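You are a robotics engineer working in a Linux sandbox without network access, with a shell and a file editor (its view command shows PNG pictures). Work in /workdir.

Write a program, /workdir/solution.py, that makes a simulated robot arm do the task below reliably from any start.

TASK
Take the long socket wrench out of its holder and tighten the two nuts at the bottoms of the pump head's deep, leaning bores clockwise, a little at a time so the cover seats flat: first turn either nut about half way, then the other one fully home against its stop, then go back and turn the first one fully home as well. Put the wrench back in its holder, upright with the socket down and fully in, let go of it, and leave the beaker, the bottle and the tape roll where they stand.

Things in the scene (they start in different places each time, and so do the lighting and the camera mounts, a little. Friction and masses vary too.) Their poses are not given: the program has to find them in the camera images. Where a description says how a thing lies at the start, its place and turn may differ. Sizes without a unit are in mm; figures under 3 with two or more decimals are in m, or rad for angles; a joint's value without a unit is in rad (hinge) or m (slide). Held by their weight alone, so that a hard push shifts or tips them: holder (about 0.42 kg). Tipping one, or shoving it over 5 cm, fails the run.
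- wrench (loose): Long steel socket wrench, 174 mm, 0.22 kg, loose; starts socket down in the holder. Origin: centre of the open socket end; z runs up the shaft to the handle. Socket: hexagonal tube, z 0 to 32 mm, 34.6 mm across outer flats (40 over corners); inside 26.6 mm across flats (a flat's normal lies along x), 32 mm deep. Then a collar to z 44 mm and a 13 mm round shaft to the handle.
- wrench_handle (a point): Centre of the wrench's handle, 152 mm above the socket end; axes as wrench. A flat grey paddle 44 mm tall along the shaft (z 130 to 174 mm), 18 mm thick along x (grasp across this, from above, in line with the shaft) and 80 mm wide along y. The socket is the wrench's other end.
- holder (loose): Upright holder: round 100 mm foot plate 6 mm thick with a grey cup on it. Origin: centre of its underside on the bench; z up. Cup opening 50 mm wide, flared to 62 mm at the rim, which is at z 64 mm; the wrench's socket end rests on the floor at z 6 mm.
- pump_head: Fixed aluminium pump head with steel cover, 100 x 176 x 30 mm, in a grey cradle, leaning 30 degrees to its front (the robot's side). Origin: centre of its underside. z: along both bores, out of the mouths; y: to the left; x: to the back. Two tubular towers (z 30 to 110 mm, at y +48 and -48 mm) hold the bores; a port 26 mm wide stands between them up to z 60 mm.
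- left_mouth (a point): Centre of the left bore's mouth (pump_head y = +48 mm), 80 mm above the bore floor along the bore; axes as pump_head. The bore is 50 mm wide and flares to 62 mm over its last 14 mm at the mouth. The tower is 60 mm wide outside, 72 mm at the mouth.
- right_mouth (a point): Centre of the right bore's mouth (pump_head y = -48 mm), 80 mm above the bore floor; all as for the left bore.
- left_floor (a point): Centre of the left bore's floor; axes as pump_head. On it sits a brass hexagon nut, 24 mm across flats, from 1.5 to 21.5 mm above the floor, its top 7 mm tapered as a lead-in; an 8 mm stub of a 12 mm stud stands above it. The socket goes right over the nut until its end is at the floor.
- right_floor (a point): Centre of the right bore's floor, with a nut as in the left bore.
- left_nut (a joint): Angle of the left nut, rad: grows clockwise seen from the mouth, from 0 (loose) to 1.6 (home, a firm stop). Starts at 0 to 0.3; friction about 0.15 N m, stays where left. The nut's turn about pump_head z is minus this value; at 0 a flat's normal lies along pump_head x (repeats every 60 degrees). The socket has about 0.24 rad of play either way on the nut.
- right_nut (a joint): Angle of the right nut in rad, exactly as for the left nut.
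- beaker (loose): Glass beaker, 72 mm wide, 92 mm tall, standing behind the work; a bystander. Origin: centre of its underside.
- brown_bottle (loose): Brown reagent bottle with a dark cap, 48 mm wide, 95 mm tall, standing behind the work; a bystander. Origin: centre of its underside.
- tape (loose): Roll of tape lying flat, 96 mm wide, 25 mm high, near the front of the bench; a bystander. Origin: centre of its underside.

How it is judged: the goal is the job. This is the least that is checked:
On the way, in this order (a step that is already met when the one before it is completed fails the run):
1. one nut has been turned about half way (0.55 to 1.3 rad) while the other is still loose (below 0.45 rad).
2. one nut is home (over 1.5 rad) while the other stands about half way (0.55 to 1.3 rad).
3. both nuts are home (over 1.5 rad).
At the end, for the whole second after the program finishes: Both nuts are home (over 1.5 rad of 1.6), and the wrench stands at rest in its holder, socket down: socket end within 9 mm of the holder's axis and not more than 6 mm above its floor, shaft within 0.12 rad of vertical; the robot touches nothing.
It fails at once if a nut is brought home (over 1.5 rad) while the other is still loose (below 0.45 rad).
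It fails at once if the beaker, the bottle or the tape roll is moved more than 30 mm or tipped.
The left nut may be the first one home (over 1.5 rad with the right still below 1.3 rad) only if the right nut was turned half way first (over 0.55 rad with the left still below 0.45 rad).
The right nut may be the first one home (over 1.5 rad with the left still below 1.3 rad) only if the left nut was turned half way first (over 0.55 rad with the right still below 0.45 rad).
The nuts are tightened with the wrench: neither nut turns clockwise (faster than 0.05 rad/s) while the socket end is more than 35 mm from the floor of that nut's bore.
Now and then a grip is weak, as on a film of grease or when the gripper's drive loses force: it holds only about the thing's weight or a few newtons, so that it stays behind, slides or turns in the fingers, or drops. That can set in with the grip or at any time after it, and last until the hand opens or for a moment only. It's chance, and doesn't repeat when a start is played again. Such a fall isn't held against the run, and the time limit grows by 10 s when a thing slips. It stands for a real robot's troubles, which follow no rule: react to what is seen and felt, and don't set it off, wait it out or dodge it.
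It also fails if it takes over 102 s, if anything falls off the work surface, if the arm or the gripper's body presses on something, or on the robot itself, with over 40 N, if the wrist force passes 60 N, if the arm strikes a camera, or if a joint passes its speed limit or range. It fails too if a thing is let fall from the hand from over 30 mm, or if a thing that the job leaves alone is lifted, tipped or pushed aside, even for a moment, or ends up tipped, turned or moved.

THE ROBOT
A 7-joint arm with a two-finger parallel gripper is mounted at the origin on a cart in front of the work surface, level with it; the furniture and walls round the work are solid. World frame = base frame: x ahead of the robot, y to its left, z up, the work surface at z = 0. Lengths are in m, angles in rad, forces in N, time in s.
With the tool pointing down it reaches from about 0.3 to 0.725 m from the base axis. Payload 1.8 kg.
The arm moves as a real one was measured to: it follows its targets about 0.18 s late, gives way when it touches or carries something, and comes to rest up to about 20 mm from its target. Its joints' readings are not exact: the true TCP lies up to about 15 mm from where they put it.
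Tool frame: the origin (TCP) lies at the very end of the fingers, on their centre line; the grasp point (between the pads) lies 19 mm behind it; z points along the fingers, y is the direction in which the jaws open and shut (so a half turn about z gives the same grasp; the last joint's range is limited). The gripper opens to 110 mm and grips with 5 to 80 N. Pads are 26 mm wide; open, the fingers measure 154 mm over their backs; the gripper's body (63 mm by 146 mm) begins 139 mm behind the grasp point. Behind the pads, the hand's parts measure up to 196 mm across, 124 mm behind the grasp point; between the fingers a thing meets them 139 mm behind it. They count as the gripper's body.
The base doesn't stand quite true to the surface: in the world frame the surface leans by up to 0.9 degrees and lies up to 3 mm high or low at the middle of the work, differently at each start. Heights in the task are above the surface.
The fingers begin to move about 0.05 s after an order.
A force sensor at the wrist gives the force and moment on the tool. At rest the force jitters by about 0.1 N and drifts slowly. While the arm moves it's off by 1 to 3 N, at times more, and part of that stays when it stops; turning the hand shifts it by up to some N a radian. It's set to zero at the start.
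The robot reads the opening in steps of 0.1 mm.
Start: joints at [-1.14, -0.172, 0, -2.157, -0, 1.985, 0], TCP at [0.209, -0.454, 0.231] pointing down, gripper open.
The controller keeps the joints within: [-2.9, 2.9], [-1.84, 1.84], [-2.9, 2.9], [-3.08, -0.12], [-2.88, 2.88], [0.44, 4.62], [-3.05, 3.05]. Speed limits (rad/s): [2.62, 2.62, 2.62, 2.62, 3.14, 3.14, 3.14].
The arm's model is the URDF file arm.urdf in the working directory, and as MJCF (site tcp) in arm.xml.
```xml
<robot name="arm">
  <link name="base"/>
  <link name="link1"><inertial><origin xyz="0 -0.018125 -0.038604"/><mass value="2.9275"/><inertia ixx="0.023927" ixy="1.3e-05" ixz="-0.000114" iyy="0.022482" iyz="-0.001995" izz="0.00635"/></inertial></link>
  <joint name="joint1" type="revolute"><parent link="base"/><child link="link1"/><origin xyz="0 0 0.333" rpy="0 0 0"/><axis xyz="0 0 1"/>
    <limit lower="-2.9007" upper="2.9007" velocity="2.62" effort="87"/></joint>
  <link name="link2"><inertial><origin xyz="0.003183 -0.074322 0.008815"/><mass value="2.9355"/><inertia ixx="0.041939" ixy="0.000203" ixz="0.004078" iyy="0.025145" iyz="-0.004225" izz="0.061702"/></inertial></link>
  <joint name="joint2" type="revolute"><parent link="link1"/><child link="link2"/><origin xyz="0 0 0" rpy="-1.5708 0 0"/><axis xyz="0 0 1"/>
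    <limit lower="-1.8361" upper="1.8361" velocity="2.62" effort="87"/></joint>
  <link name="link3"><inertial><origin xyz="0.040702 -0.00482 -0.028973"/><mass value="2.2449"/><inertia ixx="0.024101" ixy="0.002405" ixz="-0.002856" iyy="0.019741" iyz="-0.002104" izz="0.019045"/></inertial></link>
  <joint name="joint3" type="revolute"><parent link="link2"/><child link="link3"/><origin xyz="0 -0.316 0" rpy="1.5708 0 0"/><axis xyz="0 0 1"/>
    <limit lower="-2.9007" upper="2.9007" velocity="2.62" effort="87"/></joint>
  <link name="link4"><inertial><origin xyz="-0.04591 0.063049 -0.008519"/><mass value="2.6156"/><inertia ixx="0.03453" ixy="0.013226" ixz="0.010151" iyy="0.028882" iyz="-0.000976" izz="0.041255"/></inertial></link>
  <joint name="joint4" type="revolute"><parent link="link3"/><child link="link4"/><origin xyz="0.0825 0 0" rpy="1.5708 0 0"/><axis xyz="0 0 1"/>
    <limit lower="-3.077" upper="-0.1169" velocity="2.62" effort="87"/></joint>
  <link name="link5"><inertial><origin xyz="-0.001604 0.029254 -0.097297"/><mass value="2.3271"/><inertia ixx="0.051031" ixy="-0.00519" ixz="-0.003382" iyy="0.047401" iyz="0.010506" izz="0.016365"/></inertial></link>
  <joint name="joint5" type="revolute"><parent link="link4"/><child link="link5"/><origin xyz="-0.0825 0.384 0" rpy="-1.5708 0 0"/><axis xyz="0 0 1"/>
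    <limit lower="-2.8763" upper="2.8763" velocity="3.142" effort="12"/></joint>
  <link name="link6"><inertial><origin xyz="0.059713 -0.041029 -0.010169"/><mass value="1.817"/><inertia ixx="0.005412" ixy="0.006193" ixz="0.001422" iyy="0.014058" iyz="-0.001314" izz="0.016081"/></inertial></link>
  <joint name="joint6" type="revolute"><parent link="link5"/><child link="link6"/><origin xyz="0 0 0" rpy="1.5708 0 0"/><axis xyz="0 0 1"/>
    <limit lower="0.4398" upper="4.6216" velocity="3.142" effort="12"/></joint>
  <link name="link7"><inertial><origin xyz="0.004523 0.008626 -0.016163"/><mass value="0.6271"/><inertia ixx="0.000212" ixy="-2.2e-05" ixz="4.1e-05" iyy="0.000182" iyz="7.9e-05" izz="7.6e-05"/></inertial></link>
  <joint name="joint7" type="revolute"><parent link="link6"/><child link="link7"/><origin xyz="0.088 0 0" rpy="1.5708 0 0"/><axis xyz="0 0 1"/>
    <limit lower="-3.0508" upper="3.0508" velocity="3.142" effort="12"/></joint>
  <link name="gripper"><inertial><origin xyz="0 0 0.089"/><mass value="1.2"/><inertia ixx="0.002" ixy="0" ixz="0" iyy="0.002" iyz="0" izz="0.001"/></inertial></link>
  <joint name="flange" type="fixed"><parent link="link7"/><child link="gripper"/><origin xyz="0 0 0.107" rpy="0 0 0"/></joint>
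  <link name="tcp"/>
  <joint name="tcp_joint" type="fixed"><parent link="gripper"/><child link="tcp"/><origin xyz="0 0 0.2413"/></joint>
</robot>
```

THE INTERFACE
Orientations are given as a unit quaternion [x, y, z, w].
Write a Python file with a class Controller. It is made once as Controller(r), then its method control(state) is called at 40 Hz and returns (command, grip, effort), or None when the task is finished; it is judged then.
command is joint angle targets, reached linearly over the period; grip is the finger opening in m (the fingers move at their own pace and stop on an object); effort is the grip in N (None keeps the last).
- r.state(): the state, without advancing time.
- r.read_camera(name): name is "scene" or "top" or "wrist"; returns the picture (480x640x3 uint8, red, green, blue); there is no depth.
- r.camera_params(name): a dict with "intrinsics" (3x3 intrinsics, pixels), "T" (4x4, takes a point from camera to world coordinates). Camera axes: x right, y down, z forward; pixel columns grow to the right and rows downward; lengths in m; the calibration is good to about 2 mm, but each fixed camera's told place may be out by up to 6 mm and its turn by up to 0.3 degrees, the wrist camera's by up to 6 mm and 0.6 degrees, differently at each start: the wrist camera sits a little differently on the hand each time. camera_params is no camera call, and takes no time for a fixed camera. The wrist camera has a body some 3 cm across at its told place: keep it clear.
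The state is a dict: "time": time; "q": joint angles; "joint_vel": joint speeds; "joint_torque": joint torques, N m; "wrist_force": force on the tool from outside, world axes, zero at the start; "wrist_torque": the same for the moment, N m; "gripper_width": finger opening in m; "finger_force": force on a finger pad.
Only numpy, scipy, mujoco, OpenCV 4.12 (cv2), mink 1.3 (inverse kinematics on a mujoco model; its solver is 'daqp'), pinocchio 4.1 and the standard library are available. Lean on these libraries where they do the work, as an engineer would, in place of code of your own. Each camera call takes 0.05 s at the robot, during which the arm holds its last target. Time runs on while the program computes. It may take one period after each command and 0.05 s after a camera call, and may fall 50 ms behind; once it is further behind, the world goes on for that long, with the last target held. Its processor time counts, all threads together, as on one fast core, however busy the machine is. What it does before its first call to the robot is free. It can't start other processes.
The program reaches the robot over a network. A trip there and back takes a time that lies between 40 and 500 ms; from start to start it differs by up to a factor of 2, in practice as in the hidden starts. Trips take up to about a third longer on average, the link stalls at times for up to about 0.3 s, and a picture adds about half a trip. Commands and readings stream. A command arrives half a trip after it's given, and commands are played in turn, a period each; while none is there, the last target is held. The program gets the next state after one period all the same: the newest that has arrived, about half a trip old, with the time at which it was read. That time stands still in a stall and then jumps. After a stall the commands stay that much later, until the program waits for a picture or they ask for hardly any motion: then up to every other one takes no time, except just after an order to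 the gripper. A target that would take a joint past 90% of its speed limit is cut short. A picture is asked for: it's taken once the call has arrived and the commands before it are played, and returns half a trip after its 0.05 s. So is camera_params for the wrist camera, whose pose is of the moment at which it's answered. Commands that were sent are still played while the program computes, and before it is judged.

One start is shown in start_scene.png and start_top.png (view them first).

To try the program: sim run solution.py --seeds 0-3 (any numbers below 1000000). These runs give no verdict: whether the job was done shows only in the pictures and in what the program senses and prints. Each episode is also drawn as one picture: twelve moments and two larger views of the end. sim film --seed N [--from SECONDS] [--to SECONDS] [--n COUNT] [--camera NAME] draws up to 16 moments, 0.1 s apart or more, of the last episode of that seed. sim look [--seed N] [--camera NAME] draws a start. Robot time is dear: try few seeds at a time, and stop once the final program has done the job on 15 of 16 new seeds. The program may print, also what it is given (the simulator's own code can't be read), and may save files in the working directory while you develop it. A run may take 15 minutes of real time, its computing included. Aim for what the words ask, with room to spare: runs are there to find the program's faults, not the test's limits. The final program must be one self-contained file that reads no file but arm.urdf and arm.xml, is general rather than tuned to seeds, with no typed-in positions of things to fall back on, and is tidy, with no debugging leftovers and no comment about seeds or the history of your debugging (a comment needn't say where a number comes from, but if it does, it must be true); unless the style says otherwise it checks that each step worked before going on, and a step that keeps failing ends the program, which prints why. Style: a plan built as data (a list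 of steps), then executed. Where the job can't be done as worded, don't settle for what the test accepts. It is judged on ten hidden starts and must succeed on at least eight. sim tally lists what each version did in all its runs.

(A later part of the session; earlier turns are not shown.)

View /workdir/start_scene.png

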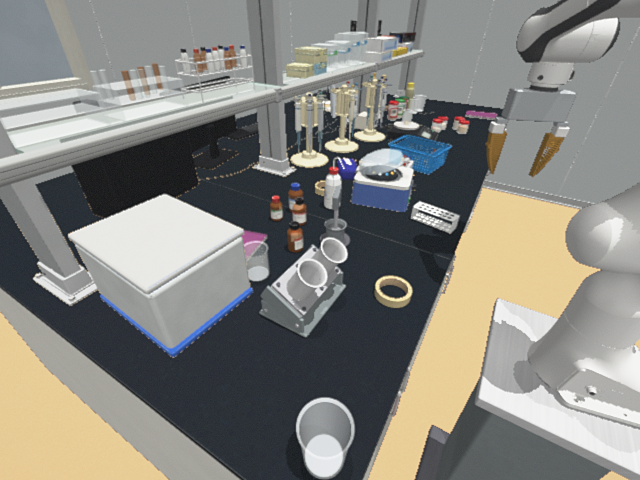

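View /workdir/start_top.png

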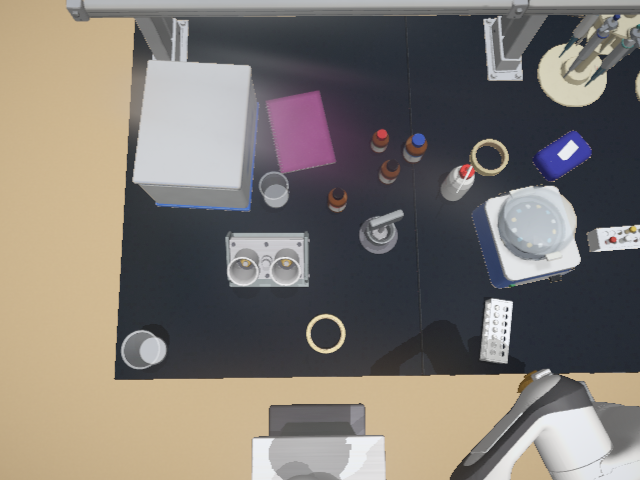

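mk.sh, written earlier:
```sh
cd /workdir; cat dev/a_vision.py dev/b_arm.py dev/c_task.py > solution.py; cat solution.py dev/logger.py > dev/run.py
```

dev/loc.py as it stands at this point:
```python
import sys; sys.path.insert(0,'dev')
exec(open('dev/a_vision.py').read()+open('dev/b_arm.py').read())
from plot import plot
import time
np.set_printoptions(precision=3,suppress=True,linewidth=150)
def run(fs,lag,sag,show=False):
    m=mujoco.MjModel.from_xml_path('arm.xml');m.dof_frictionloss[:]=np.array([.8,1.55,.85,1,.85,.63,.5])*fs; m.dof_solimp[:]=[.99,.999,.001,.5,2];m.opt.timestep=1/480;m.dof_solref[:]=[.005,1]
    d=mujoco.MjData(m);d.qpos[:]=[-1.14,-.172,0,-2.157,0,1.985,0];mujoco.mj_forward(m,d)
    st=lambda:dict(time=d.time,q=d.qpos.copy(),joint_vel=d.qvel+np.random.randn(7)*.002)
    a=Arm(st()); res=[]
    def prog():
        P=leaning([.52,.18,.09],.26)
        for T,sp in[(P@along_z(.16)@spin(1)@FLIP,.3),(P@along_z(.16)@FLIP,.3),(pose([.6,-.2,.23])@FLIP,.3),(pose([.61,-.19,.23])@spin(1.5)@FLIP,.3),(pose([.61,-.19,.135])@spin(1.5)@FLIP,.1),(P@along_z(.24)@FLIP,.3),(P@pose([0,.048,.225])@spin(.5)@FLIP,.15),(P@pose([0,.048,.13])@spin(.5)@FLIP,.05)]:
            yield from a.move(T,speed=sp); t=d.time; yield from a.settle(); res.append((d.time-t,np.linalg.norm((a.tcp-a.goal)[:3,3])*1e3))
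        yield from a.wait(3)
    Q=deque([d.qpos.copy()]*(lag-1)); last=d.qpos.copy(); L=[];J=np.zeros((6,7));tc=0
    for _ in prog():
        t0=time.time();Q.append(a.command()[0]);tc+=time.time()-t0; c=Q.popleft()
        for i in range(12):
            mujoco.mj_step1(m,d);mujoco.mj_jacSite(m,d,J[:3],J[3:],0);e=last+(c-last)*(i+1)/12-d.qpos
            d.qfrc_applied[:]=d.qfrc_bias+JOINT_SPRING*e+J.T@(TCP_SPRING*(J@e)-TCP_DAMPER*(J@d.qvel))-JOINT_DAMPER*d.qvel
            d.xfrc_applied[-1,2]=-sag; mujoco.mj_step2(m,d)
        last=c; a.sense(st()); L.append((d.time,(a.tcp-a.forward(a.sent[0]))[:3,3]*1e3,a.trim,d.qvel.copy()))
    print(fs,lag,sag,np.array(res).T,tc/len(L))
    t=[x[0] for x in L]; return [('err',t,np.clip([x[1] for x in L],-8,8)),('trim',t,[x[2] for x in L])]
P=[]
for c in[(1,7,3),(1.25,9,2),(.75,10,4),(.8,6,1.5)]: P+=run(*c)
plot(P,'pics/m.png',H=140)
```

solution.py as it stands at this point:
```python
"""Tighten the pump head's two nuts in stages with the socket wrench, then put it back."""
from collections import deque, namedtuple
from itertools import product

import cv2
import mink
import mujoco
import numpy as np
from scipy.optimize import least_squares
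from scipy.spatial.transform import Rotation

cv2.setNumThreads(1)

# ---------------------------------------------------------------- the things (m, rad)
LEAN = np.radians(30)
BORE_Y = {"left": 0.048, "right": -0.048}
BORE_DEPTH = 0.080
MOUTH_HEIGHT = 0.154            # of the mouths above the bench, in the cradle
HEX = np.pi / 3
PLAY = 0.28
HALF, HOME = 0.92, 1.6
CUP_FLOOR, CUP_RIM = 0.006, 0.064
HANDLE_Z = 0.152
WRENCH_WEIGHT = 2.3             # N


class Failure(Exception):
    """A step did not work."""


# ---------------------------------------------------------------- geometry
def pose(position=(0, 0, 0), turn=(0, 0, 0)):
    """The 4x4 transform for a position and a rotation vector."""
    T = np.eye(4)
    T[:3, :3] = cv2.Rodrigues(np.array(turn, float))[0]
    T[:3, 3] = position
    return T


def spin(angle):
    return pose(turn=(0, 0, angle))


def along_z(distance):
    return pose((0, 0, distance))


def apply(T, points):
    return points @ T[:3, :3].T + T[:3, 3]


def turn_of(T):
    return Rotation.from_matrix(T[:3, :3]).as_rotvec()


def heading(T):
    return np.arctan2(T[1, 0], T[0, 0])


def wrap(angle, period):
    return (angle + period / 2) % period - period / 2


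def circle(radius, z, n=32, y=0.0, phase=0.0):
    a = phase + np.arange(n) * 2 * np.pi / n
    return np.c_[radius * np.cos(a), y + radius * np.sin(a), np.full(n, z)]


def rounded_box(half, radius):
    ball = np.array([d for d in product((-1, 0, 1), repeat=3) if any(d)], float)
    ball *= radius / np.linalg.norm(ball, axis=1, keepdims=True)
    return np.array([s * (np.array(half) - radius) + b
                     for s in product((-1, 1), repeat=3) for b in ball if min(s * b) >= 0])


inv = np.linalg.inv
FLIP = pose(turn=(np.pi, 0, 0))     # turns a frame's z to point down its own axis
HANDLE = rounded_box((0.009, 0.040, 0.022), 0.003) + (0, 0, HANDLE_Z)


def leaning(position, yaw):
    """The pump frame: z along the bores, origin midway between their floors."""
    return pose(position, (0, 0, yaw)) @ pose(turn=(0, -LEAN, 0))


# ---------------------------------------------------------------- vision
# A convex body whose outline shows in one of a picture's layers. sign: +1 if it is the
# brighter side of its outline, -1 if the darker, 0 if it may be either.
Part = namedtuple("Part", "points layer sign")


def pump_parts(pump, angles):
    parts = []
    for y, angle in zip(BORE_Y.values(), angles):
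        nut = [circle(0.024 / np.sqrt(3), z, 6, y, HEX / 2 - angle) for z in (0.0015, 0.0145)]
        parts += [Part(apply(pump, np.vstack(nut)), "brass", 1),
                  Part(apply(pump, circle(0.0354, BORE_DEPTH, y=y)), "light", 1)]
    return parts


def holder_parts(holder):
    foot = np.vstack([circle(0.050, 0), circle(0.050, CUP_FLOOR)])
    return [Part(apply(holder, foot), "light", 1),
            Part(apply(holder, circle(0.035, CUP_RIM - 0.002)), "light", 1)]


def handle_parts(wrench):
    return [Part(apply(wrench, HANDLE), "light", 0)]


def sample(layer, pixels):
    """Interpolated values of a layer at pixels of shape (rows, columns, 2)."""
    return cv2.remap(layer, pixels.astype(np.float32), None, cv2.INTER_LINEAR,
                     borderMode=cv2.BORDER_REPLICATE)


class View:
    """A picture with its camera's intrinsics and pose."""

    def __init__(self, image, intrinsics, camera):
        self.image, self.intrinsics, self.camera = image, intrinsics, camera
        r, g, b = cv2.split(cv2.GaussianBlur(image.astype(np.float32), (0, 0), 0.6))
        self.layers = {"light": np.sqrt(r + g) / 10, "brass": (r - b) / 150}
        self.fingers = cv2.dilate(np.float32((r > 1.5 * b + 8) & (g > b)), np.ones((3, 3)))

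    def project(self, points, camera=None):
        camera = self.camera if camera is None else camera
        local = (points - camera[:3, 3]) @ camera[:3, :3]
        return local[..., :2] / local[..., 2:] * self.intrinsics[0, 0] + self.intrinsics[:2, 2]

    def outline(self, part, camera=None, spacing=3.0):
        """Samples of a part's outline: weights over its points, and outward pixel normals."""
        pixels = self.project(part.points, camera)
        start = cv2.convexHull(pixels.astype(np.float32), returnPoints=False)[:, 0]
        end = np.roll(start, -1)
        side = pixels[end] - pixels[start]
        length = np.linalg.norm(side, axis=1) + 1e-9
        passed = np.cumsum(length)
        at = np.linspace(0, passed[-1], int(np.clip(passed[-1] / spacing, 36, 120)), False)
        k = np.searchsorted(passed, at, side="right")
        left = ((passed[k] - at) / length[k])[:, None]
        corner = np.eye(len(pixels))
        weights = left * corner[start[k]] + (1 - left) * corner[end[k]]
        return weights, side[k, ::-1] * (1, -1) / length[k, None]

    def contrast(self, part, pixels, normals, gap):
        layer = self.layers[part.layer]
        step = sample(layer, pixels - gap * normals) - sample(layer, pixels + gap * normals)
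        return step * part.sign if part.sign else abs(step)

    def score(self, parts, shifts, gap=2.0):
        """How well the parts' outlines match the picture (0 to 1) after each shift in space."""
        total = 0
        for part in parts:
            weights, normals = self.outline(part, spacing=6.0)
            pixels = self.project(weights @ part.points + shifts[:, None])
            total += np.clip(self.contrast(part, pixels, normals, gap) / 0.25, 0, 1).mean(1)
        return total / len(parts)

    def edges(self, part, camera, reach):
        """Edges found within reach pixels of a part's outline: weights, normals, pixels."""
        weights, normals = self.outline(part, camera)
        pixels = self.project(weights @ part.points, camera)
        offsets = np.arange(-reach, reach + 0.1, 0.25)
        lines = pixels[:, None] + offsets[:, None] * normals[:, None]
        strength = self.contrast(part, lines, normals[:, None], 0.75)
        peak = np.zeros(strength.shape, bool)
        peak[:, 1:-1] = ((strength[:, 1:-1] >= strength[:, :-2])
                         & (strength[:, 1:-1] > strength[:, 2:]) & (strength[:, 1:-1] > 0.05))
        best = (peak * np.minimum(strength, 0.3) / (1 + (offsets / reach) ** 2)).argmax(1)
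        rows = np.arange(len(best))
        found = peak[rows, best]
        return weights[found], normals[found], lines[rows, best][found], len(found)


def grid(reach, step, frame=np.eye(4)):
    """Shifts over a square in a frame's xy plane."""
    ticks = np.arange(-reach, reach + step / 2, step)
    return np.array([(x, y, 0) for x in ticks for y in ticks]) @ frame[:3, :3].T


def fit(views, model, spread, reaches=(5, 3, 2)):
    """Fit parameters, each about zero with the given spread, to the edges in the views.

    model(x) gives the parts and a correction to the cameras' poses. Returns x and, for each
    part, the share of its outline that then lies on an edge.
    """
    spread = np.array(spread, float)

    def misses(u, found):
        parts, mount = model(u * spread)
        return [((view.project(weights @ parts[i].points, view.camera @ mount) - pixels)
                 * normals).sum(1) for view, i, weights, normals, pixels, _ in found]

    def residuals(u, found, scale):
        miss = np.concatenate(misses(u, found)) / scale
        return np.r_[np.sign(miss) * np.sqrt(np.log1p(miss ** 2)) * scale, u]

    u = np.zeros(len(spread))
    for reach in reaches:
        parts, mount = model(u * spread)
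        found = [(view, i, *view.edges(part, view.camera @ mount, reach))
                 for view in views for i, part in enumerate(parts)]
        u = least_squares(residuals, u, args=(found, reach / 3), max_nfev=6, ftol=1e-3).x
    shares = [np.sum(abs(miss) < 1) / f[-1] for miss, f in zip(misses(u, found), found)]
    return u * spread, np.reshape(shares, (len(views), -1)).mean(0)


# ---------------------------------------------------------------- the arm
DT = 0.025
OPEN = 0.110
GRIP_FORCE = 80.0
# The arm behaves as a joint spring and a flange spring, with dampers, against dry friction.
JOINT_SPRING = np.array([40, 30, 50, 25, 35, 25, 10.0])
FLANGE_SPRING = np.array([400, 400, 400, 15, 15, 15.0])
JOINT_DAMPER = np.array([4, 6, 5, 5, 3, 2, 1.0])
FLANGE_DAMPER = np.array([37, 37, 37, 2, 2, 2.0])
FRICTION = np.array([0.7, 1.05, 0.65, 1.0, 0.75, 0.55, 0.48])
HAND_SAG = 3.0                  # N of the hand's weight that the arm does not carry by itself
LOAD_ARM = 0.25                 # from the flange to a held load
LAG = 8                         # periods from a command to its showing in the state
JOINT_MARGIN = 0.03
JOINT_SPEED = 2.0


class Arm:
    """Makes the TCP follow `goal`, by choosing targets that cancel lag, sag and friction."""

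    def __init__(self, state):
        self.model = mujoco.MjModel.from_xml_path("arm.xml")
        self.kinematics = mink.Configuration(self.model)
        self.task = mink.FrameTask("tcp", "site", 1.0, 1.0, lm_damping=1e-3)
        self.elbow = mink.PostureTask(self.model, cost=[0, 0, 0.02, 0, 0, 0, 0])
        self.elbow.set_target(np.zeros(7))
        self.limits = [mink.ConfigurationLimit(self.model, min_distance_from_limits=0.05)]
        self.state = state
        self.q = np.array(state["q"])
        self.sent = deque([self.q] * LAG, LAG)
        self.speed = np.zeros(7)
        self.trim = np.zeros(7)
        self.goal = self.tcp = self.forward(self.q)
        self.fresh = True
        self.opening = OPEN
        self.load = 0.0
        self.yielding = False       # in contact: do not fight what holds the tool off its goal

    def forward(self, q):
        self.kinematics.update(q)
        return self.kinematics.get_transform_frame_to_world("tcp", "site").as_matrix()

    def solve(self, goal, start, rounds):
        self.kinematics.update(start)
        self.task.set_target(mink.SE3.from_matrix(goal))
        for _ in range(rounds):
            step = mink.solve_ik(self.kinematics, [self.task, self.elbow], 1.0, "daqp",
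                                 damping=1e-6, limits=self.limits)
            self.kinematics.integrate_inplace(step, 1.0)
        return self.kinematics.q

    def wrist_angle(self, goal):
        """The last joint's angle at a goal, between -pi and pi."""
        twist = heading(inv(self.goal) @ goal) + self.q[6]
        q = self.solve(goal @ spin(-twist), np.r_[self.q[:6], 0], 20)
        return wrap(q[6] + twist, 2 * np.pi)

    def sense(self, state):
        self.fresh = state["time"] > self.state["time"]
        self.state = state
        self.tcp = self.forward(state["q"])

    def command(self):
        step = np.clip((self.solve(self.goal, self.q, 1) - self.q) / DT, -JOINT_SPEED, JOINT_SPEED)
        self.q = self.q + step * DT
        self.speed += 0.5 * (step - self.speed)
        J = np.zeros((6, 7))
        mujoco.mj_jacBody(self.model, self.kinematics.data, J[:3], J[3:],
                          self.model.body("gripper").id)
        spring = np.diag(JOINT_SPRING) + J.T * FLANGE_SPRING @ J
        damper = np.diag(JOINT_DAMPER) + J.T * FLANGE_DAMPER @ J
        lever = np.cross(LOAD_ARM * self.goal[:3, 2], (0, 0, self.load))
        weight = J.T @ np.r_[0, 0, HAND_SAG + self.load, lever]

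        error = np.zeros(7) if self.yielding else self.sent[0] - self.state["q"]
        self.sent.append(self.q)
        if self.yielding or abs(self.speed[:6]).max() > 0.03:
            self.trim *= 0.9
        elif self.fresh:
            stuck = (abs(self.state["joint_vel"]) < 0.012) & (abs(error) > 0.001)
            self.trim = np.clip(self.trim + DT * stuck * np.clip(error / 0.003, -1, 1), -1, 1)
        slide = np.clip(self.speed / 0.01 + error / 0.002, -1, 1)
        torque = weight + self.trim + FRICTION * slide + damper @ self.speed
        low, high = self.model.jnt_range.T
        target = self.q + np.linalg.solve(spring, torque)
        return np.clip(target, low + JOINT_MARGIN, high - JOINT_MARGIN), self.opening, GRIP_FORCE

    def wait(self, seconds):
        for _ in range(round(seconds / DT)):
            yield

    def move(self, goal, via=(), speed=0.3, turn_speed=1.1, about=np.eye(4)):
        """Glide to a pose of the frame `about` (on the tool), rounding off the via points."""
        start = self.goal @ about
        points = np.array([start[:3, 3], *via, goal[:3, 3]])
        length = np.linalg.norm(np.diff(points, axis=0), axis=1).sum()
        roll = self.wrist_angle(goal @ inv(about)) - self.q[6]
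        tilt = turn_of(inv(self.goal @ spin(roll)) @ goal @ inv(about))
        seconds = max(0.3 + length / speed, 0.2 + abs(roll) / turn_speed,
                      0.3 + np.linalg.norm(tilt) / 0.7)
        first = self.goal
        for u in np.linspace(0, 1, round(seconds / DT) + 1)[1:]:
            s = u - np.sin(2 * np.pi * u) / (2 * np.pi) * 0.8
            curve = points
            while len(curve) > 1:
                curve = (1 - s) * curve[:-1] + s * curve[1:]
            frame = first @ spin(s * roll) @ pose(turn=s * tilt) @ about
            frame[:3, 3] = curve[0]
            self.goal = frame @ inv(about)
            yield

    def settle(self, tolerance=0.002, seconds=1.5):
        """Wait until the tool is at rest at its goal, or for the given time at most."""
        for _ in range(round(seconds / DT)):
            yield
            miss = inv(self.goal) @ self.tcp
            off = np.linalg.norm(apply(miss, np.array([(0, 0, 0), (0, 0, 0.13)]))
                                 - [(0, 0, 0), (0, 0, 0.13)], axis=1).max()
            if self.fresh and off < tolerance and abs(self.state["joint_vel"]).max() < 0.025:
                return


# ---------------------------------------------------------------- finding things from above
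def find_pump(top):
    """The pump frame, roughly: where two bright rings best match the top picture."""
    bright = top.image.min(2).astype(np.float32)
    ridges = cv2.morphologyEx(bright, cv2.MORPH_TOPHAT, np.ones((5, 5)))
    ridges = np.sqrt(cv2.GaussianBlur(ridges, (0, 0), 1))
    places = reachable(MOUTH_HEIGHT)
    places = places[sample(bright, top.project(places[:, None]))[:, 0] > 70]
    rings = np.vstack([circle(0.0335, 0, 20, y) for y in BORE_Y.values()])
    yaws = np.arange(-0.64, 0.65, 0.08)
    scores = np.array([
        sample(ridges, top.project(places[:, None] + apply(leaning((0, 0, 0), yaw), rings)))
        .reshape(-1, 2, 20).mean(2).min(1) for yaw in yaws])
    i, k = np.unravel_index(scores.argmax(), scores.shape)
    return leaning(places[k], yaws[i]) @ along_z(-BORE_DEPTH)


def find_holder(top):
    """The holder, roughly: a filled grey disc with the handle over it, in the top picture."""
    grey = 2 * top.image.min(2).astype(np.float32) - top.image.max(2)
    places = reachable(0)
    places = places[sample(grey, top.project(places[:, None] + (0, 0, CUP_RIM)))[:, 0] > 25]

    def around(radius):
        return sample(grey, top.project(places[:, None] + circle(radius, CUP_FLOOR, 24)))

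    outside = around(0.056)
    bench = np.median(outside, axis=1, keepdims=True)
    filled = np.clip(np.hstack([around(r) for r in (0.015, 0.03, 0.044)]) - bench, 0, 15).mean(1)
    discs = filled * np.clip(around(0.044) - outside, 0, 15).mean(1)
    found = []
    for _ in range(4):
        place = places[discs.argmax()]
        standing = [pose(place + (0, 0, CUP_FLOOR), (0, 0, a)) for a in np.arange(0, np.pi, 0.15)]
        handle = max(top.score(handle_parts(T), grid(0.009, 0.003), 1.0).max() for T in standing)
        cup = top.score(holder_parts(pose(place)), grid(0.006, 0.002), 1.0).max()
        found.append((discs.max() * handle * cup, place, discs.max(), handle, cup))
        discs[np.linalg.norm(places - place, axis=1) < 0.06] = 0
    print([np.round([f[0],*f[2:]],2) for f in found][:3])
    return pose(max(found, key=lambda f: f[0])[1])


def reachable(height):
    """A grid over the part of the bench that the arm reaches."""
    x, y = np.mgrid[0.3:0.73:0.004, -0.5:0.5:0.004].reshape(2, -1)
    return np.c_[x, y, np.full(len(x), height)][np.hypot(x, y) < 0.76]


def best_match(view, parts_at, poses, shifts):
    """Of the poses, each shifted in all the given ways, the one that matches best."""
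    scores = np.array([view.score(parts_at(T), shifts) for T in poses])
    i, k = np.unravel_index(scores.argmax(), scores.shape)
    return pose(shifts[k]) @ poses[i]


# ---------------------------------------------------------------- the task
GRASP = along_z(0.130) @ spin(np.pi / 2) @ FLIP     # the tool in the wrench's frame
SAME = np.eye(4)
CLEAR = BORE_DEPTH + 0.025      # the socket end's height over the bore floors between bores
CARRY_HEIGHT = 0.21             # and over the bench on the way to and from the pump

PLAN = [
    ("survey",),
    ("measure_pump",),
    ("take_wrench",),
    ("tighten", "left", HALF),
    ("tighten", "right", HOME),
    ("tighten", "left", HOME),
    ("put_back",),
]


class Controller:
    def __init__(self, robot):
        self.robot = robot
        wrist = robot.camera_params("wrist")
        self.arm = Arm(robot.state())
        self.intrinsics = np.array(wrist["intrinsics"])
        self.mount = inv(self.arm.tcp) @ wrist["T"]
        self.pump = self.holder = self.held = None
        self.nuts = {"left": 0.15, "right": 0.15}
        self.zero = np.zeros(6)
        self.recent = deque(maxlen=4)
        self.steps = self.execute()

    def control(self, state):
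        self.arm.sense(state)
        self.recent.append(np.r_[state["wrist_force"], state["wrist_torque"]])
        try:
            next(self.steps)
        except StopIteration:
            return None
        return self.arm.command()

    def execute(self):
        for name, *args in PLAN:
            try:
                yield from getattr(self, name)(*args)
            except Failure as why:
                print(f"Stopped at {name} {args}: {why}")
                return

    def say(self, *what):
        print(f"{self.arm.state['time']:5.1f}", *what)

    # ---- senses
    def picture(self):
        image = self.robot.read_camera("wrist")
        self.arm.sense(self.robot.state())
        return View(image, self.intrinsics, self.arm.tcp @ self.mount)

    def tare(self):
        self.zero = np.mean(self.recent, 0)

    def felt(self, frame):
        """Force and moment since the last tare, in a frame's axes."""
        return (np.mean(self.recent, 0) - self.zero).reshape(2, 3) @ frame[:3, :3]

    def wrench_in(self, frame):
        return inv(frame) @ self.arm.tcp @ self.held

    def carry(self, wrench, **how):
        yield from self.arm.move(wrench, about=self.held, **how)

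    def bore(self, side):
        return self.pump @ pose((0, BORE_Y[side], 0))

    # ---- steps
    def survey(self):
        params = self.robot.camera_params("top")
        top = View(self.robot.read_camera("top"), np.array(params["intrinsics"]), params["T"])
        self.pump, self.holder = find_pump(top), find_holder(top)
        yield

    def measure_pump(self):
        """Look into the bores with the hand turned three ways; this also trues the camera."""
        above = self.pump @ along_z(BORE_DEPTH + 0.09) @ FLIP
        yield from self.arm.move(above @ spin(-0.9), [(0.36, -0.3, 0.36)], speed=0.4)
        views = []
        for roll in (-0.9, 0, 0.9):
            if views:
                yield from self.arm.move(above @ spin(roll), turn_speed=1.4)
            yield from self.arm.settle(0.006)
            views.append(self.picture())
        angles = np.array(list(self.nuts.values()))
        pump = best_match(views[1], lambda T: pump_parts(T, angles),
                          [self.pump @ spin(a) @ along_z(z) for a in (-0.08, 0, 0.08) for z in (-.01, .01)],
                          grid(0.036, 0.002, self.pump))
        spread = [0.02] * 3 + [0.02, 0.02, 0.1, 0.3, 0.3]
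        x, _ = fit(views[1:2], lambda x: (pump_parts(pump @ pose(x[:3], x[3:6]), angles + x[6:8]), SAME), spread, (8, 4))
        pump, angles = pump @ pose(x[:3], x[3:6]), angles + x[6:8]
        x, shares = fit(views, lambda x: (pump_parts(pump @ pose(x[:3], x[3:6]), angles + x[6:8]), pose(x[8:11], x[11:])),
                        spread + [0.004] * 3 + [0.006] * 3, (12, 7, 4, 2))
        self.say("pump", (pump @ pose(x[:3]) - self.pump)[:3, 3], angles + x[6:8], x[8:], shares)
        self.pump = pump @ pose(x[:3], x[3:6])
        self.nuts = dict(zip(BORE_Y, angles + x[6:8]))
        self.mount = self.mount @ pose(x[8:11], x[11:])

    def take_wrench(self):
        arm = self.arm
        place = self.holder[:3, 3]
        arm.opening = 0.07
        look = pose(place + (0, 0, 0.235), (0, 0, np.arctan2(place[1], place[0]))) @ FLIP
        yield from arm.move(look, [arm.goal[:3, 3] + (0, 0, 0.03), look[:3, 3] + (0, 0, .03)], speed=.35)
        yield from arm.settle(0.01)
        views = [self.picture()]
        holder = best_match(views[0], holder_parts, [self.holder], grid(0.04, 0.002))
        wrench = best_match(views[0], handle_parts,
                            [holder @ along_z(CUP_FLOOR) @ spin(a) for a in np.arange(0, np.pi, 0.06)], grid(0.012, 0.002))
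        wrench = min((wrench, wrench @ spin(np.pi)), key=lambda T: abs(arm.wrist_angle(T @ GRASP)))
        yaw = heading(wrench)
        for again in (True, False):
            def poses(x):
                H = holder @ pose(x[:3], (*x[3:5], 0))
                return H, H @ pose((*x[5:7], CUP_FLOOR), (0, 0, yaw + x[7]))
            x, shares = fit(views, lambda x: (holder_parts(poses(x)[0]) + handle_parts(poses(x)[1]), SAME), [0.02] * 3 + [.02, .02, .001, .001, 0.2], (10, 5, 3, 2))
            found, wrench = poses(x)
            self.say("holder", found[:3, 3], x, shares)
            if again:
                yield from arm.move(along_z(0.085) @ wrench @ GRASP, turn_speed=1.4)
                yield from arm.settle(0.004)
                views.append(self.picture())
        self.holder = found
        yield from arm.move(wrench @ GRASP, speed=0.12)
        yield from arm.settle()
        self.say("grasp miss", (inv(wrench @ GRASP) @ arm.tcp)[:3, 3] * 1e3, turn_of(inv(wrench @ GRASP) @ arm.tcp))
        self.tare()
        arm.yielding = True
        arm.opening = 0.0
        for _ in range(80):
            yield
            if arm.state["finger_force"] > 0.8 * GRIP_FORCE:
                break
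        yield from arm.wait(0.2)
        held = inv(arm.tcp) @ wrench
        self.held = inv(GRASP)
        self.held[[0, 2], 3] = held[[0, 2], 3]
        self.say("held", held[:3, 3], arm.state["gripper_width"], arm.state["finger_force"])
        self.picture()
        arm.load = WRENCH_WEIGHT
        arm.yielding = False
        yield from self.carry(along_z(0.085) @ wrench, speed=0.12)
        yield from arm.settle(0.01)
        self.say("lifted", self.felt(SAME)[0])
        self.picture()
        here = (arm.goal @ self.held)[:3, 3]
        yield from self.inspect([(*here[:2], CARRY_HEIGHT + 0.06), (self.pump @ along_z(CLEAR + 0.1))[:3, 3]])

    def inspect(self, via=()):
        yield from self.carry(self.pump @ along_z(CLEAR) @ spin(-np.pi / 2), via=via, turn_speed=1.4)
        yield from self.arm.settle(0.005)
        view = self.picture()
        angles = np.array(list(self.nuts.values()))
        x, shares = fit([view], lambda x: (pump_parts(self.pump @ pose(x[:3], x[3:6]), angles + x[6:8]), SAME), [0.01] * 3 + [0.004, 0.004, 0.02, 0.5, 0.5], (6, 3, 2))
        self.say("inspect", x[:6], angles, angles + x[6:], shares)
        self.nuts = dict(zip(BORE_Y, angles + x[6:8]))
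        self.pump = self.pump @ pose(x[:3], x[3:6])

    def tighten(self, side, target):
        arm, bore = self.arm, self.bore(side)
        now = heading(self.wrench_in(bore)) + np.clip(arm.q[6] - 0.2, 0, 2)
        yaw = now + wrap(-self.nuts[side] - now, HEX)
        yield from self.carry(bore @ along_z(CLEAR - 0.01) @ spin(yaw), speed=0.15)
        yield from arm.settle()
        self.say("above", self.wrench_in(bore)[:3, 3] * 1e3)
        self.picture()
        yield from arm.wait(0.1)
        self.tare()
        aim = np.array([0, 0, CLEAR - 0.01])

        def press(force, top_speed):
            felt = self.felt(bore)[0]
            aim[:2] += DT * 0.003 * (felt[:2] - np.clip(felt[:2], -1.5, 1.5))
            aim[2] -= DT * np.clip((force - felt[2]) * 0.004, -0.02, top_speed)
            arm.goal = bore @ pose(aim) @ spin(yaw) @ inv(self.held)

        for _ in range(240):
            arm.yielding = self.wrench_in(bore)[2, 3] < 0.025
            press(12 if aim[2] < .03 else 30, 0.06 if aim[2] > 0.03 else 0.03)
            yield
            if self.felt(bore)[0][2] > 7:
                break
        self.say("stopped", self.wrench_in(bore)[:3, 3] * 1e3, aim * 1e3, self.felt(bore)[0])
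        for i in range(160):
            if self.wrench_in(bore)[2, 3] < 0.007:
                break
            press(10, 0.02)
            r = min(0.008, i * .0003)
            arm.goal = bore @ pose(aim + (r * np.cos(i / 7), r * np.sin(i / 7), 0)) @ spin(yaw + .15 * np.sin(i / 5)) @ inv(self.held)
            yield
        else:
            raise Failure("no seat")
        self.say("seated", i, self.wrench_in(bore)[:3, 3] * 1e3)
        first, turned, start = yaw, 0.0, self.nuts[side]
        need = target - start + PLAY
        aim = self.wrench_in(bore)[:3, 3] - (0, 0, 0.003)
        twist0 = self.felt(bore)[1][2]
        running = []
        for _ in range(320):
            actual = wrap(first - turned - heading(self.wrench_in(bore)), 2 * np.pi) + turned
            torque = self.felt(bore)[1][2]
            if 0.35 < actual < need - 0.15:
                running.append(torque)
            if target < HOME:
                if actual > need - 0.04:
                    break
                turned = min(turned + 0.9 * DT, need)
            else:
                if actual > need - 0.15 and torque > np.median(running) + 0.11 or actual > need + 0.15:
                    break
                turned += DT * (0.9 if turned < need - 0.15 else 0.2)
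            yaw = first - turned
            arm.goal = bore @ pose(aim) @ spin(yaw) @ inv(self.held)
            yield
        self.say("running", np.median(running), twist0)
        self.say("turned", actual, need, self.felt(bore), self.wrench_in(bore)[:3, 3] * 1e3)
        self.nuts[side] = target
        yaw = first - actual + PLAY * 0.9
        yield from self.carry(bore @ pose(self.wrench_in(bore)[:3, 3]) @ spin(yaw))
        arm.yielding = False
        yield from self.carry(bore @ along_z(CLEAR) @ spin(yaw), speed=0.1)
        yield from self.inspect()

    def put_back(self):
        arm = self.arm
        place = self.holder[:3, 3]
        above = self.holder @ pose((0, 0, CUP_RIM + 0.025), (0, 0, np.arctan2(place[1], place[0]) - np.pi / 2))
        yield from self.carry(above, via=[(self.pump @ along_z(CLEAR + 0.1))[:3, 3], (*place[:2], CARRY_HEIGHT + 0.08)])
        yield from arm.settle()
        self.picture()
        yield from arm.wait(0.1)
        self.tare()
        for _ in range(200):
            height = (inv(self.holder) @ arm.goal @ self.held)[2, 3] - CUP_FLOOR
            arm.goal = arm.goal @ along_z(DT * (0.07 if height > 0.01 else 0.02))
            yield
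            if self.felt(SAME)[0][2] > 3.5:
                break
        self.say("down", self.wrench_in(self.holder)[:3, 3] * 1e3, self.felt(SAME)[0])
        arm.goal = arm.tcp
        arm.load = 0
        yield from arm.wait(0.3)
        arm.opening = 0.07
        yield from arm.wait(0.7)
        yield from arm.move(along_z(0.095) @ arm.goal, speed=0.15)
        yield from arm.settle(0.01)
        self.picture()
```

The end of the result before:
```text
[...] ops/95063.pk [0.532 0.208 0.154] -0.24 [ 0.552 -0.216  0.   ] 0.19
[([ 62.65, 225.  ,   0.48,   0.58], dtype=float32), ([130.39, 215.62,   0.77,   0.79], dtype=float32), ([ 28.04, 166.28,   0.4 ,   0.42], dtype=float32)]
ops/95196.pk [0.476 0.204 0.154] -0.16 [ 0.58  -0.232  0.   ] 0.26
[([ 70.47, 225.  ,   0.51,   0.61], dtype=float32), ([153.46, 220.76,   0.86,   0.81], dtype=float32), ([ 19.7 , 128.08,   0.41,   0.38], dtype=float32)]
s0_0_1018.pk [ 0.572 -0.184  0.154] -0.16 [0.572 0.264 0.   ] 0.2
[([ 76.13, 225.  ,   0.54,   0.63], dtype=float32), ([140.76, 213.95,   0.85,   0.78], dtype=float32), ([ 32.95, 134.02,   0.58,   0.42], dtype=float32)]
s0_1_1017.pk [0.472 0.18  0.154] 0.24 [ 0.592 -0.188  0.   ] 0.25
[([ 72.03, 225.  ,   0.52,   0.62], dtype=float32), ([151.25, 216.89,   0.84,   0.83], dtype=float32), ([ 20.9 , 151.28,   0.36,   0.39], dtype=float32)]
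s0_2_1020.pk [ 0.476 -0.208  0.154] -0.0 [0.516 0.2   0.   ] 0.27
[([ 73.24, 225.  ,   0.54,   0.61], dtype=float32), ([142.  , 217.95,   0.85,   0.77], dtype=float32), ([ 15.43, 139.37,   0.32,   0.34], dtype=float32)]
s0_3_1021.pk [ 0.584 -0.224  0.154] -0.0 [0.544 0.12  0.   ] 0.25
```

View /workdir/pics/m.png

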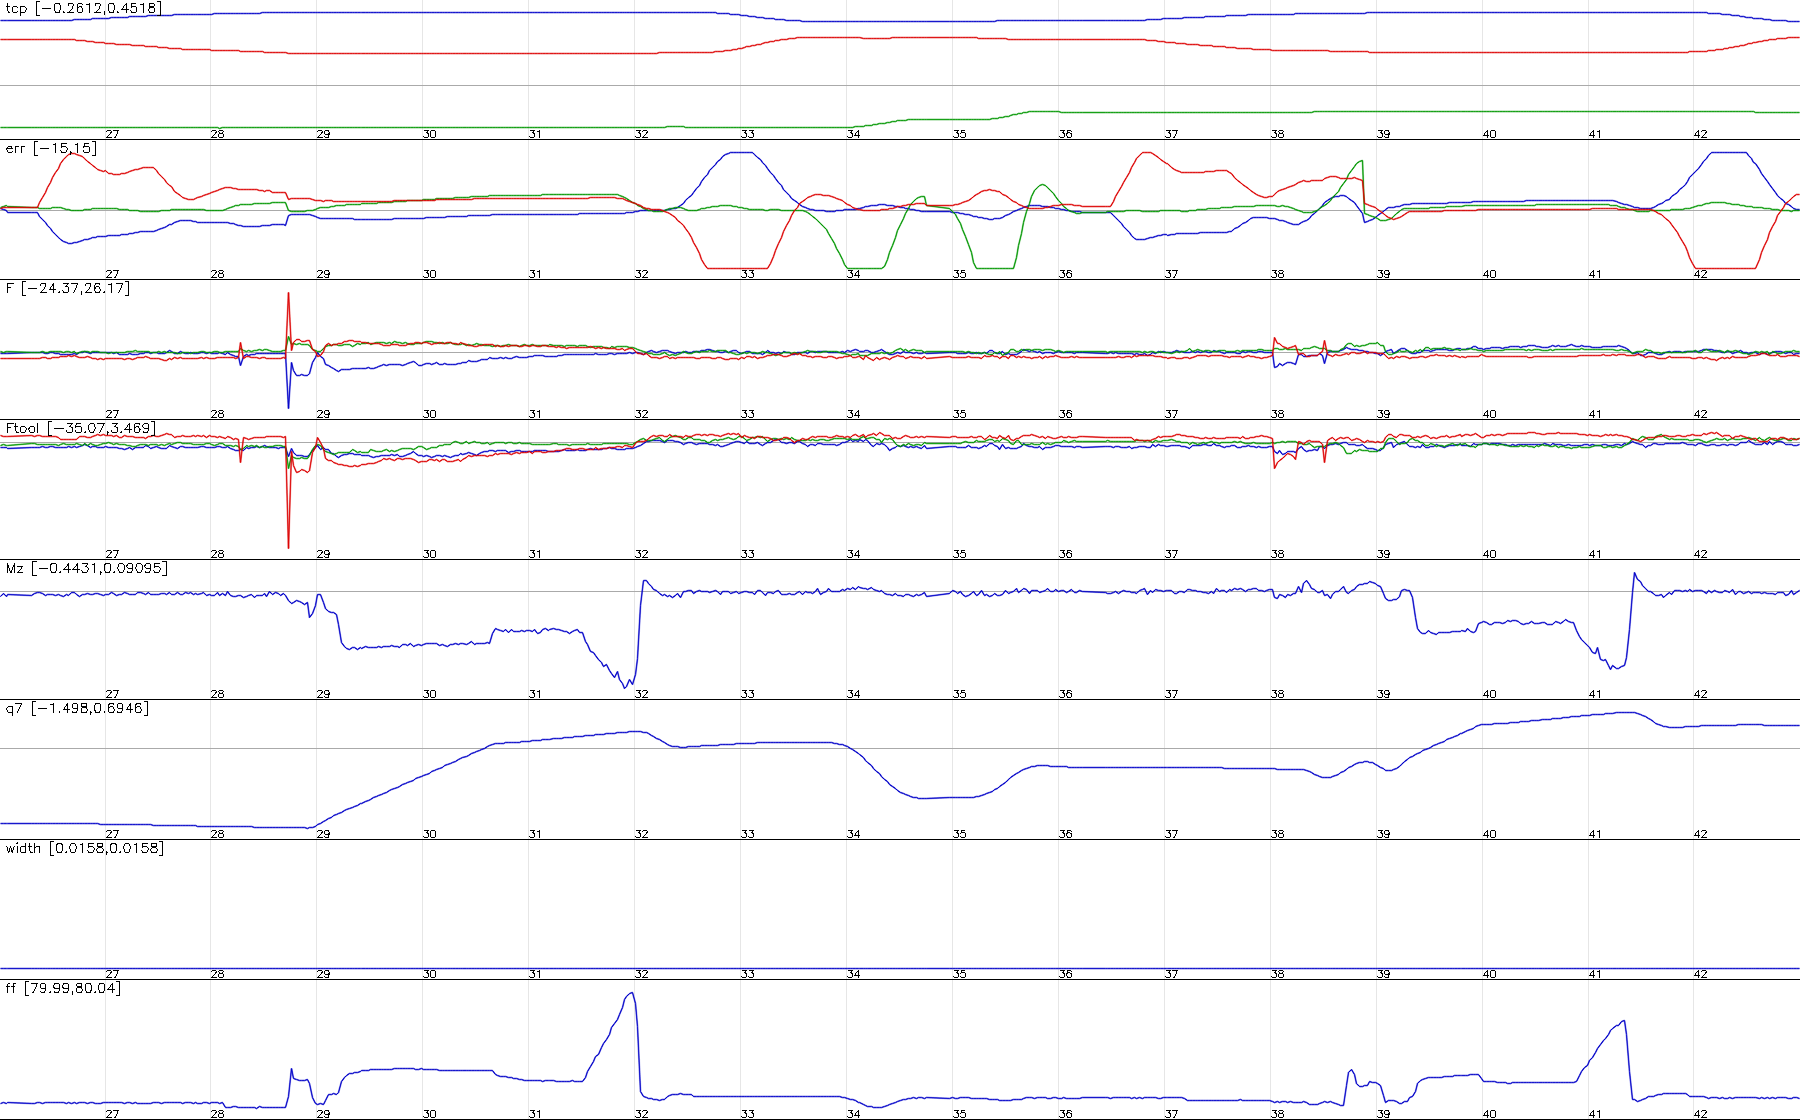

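```bash
cd /workdir; python - <<'E'
s=open('dev/b_arm.py').read()
a=s.index("    def wrist_angle");b=s.index("    def sense")
s=s[:a]+'''    def posture(self, goal):
        """Joint angles for any goal over the bench, with the elbow up."""
        guess = np.array([np.arctan2(goal[1, 3], goal[0, 3]), -0.2, 0, -2.3, 0, 2.2, 0])
        twist = heading(inv(self.forward(guess)) @ goal)
        q = self.solve(goal @ spin(-twist), guess, 15)
        return np.r_[q[:6], wrap(q[6] + twist, 2 * np.pi)]

'''+s[b:]
a=s.index("    def move");b=s.index("    def settle")
s=s[:a]+'''    def move(self, goal, speed=0.15, about=SAME):
        """Take the frame `about` (on the tool) to a pose near by, in a straight line."""
        start = self.goal @ about
        roll = self.posture(goal @ inv(about))[6] - self.q[6]
        tilt = turn_of(inv(self.goal @ spin(roll)) @ goal @ inv(about))
        shift = (goal - start)[:3, 3]
        first = self.goal
        for s in ramp(max(np.linalg.norm(shift) / speed, abs(roll) / TURN_SPEED,
                          np.linalg.norm(tilt) / 0.6)):
            frame = first @ spin(s * roll) @ pose(turn=s * tilt) @ about
            frame[:3, 3] = start[:3, 3] + s * shift
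            self.goal = frame @ inv(about)
            yield

    def travel(self, goal, rise, drop):
        """Swing to a distant goal, leaving backwards along the tool and arriving forwards."""
        points = np.array([self.q, self.posture(self.goal @ along_z(-rise)),
                           self.posture(goal @ along_z(-drop)), self.posture(goal)])
        spans = abs(np.diff(points, axis=0)).sum(0)
        for s in ramp(max(spans[:6].max() / 0.8, spans[6] / TURN_SPEED)):
            blend = [(1 - s) ** 3, 3 * s * (1 - s) ** 2, 3 * s ** 2 * (1 - s), s ** 3]
            self.goal = self.forward(blend @ points)
            yield

'''+s[b:]
s=s.replace('''

class Arm:''','''TURN_SPEED = 1.4


def ramp(seconds):
    """Shares of a way from 0 to 1, one for each period, starting and ending gently."""
    u = np.linspace(0, 1, round((seconds + 0.3) / DT) + 1)[1:]
    return u - 0.8 * np.sin(2 * np.pi * u) / (2 * np.pi)


class Arm:''')
open('dev/b_arm.py','w').write(s)
s=open('dev/a_vision.py').read()
s=s.replace("FLIP = pose","SAME = np.eye(4)\nFLIP = pose")
open('dev/a_vision.py','w').write(s)
s=open('dev/c_task.py').read()
s=s.replace("SAME = np.eye(4)\n","").replace("    print([np.round([f[0],*f[2:]],2) for f in found][:3])\n","").replace("discs.max() * handle * cup, place, discs.max(), handle, cup","discs.max() * handle ** 2 * cup, place")
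s=s.replace("self.arm.move(above @ spin(-0.9), [(0.36, -0.3, 0.36)], speed=0.4)","self.arm.travel(above @ spin(-0.9), 0.08, 0.05)").replace(", turn_speed=1.4","")
s=s.replace("arm.move(look, [arm.goal[:3, 3] + (0, 0, 0.03), look[:3, 3] + (0, 0, .03)], speed=.35)","arm.travel(look, 0.02, 0.03)").replace("arm.wrist_angle(T @ GRASP)","arm.posture(T @ GRASP)[6]")
s=s.replace('''        here = (arm.goal @ self.held)[:3, 3]
        yield from self.inspect([(*here[:2], CARRY_HEIGHT + 0.06), (self.pump @ along_z(CLEAR + 0.1))[:3, 3]])

    def inspect(self, via=()):
        yield from self.carry(self.pump @ along_z(CLEAR) @ spin(-np.pi / 2), via=via)
''','''        yield from arm.travel(self.pump @ along_z(CLEAR) @ spin(-np.pi / 2) @ inv(self.held), 0.16, 0.08)
        yield from self.inspect()

    def inspect(self):
''').replace('''        yield from self.inspect()

    def put_back''','''        yield from self.carry(self.pump @ along_z(CLEAR) @ spin(-np.pi / 2))
        yield from self.inspect()

    def put_back''')
s=s.replace("self.carry(above, via=[(self.pump @ along_z(CLEAR + 0.1))[:3, 3], (*place[:2], CARRY_HEIGHT + 0.08)])","arm.travel(above @ inv(self.held), 0.08, 0.16)")
s=s.replace('''            if 0.35 < actual < need - 0.15:
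                running.append(torque)''','''            if 0.35 < actual:
                running.append(torque)''').replace("actual > need - 0.15 and torque > np.median(running) + 0.11 or","actual > need - 0.12 and torque > min(running) + 0.11 or").replace("np.median(running)","min(running)")
s=s.replace('''        self.say("seated"''','''        if i:
            for _ in range(16):
                press(10, 0.02)
                yield
        self.say("seated"''').replace('''        arm.load = WRENCH_WEIGHT
''','''        if arm.state["gripper_width"] < .01: raise Failure("missed")
        arm.load = WRENCH_WEIGHT
''').replace('''        self.say("stopped"''','''        if self.wrench_in(bore)[2, 3] < -.012 : self.picture(); raise Failure("too deep")
        self.say("stopped"''').replace('''            if self.felt(bore)[0][2] > 7:''','''            if self.felt(bore)[0][2] > 7 or aim[2] < -.03:''')
open('dev/c_task.py','w').write(s)
E
sh dev/mk.sh; cat > dev/sweep.py <<'E'
exec(open('solution.py').read())
np.set_printoptions(precision=3,suppress=True,linewidth=170)
rng=np.random.default_rng(0); R=[]
for n in range(150):
    sg=rng.choice([-1,1]); m=[rng.choice([.455,.6,rng.uniform(.455,.6)]),sg*rng.choice([.09,.26,rng.uniform(.09,.26)]),.157]; P=leaning(m,rng.choice([-.36,.36,0]))@along_z(-.08)
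    h=np.array([rng.uniform(.5,.7),-sg*rng.uniform(.11,.29),0]); W=pose(h+[0,0,.006],(0,0,rng.uniform(-.7,.7)))
    q0=np.array([-1.14,-.172,0,-2.157,0,1.985,0]); a=Arm(dict(q=q0,time=0,joint_vel=0*q0)); held=inv(GRASP)
    W=min((W,W@spin(np.pi)),key=lambda T:abs(a.posture(T@GRASP)[6]))
    st=dict(v=0,q4=0,q2=0,q7=0,err=0,clr=1,hz=1,t=0)
    def go(g,tip=None):
        for _ in g:
            a.state['q']=a.sent[0]; a.command(); T=a.forward(a.q); st['t']+=DT
            st['v']=max(st['v'],abs(a.speed).max());st['q4']=min(st['q4'],a.q[3]);st['q2']=min(st['q2'],a.q[1]);st['q7']=max(st['q7'],abs(a.q[6]));st['err']=max(st['err'],np.linalg.norm((T-a.goal)[:3,3]))
            if tip is not None:
                p=inv(P)@T@along_z(tip); x=p[:3,3]
                st['clr']=min(st['clr'],np.linalg.norm(np.maximum([abs(x[0])-.08,abs(x[1])-.125,x[2]-.08],0)))
                if tip==0 and np.linalg.norm(T[:2,3]-h[:2])<.15: st['hz']=min(st['hz'],T[2,3])
    ab=P@along_z(.17)@FLIP
    go(a.travel(ab@spin(-.9),.08,.05),0); go(a.move(ab)); go(a.move(ab@spin(.9)))
    go(a.travel(pose(h+(0,0,.235),(0,0,np.arctan2(h[1],h[0])))@FLIP,.02,.03),0); go(a.move(along_z(.085)@W@GRASP)); go(a.move(W@GRASP)); go(a.move(along_z(.085)@W@GRASP))
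    I=P@along_z(CLEAR)@spin(-np.pi/2); go(a.travel(I@GRASP,.16,.08),.13)
    for y in(.048,-.048):
        B=P@pose((0,y,0)); go(a.move(B@along_z(CLEAR)@spin(-1.2),about=held)); go(a.move(B@spin(-1.2),.06,about=held)); go(a.move(B@along_z(CLEAR)@spin(-1.2),.1,about=held))
    go(a.move(I,about=held)); go(a.travel(pose(h+(0,0,.09),(0,0,np.arctan2(h[1],h[0])-np.pi/2))@GRASP,.08,.16),.13)
    R.append([*st.values(),*m[:2],heading(P)])
R=np.array(R); print(list(st)); print(R.min(0));print(R.max(0)); print(R[np.argsort(-R[:,4])[:5]]); print(R[np.argsort(R[:,5])[:3]]);print(R[np.argsort(-R[:,0])[:3]])
E
OMP_NUM_THREADS=1 python dev/sweep.py 2>&1 | tail -20
```

```text
['v', 'q4', 'q2', 'q7', 'err', 'clr', 'hz', 't']
[ 1.682 -3.007 -1.182  0.93   0.     0.     0.235 20.075  0.455 -0.26  -0.36 ]
[ 2.    -2.305 -0.277  2.464  0.004  0.025  0.235 28.6    0.6    0.26   0.36 ]
[[ 2.    -2.735 -0.737  2.382  0.004  0.025  0.235 23.85   0.455  0.211 -0.36 ]
 [ 2.    -2.484 -0.447  2.367  0.004  0.025  0.235 24.9    0.527  0.26  -0.36 ]
 [ 2.    -2.305 -0.277  2.272  0.003  0.025  0.235 26.275  0.6    0.26  -0.36 ]
 [ 2.    -2.624 -0.592  2.458  0.003  0.025  0.235 24.05   0.459  0.26  -0.36 ]
 [ 2.    -2.476 -0.439  2.362  0.003  0.024  0.235 22.55   0.53   0.26  -0.36 ]]
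[[ 2.    -2.833 -0.897  2.032  0.     0.     0.235 24.5    0.497  0.09  -0.36 ]
 [ 1.791 -2.987 -1.146  1.502  0.     0.     0.235 24.975  0.455  0.121  0.   ]
 [ 2.    -2.936 -1.052  2.062  0.002  0.021  0.235 20.875  0.455 -0.09   0.36 ]]
[[ 2.    -2.571 -0.536  2.421  0.003  0.021  0.235 21.975  0.486 -0.26   0.36 ]
 [ 2.    -2.655 -0.629  2.449  0.003  0.025  0.235 22.075  0.455 -0.25   0.36 ]
 [ 2.    -2.633 -0.601  2.464  0.002  0.025  0.235 22.15   0.455 -0.26   0.36 ]]
```

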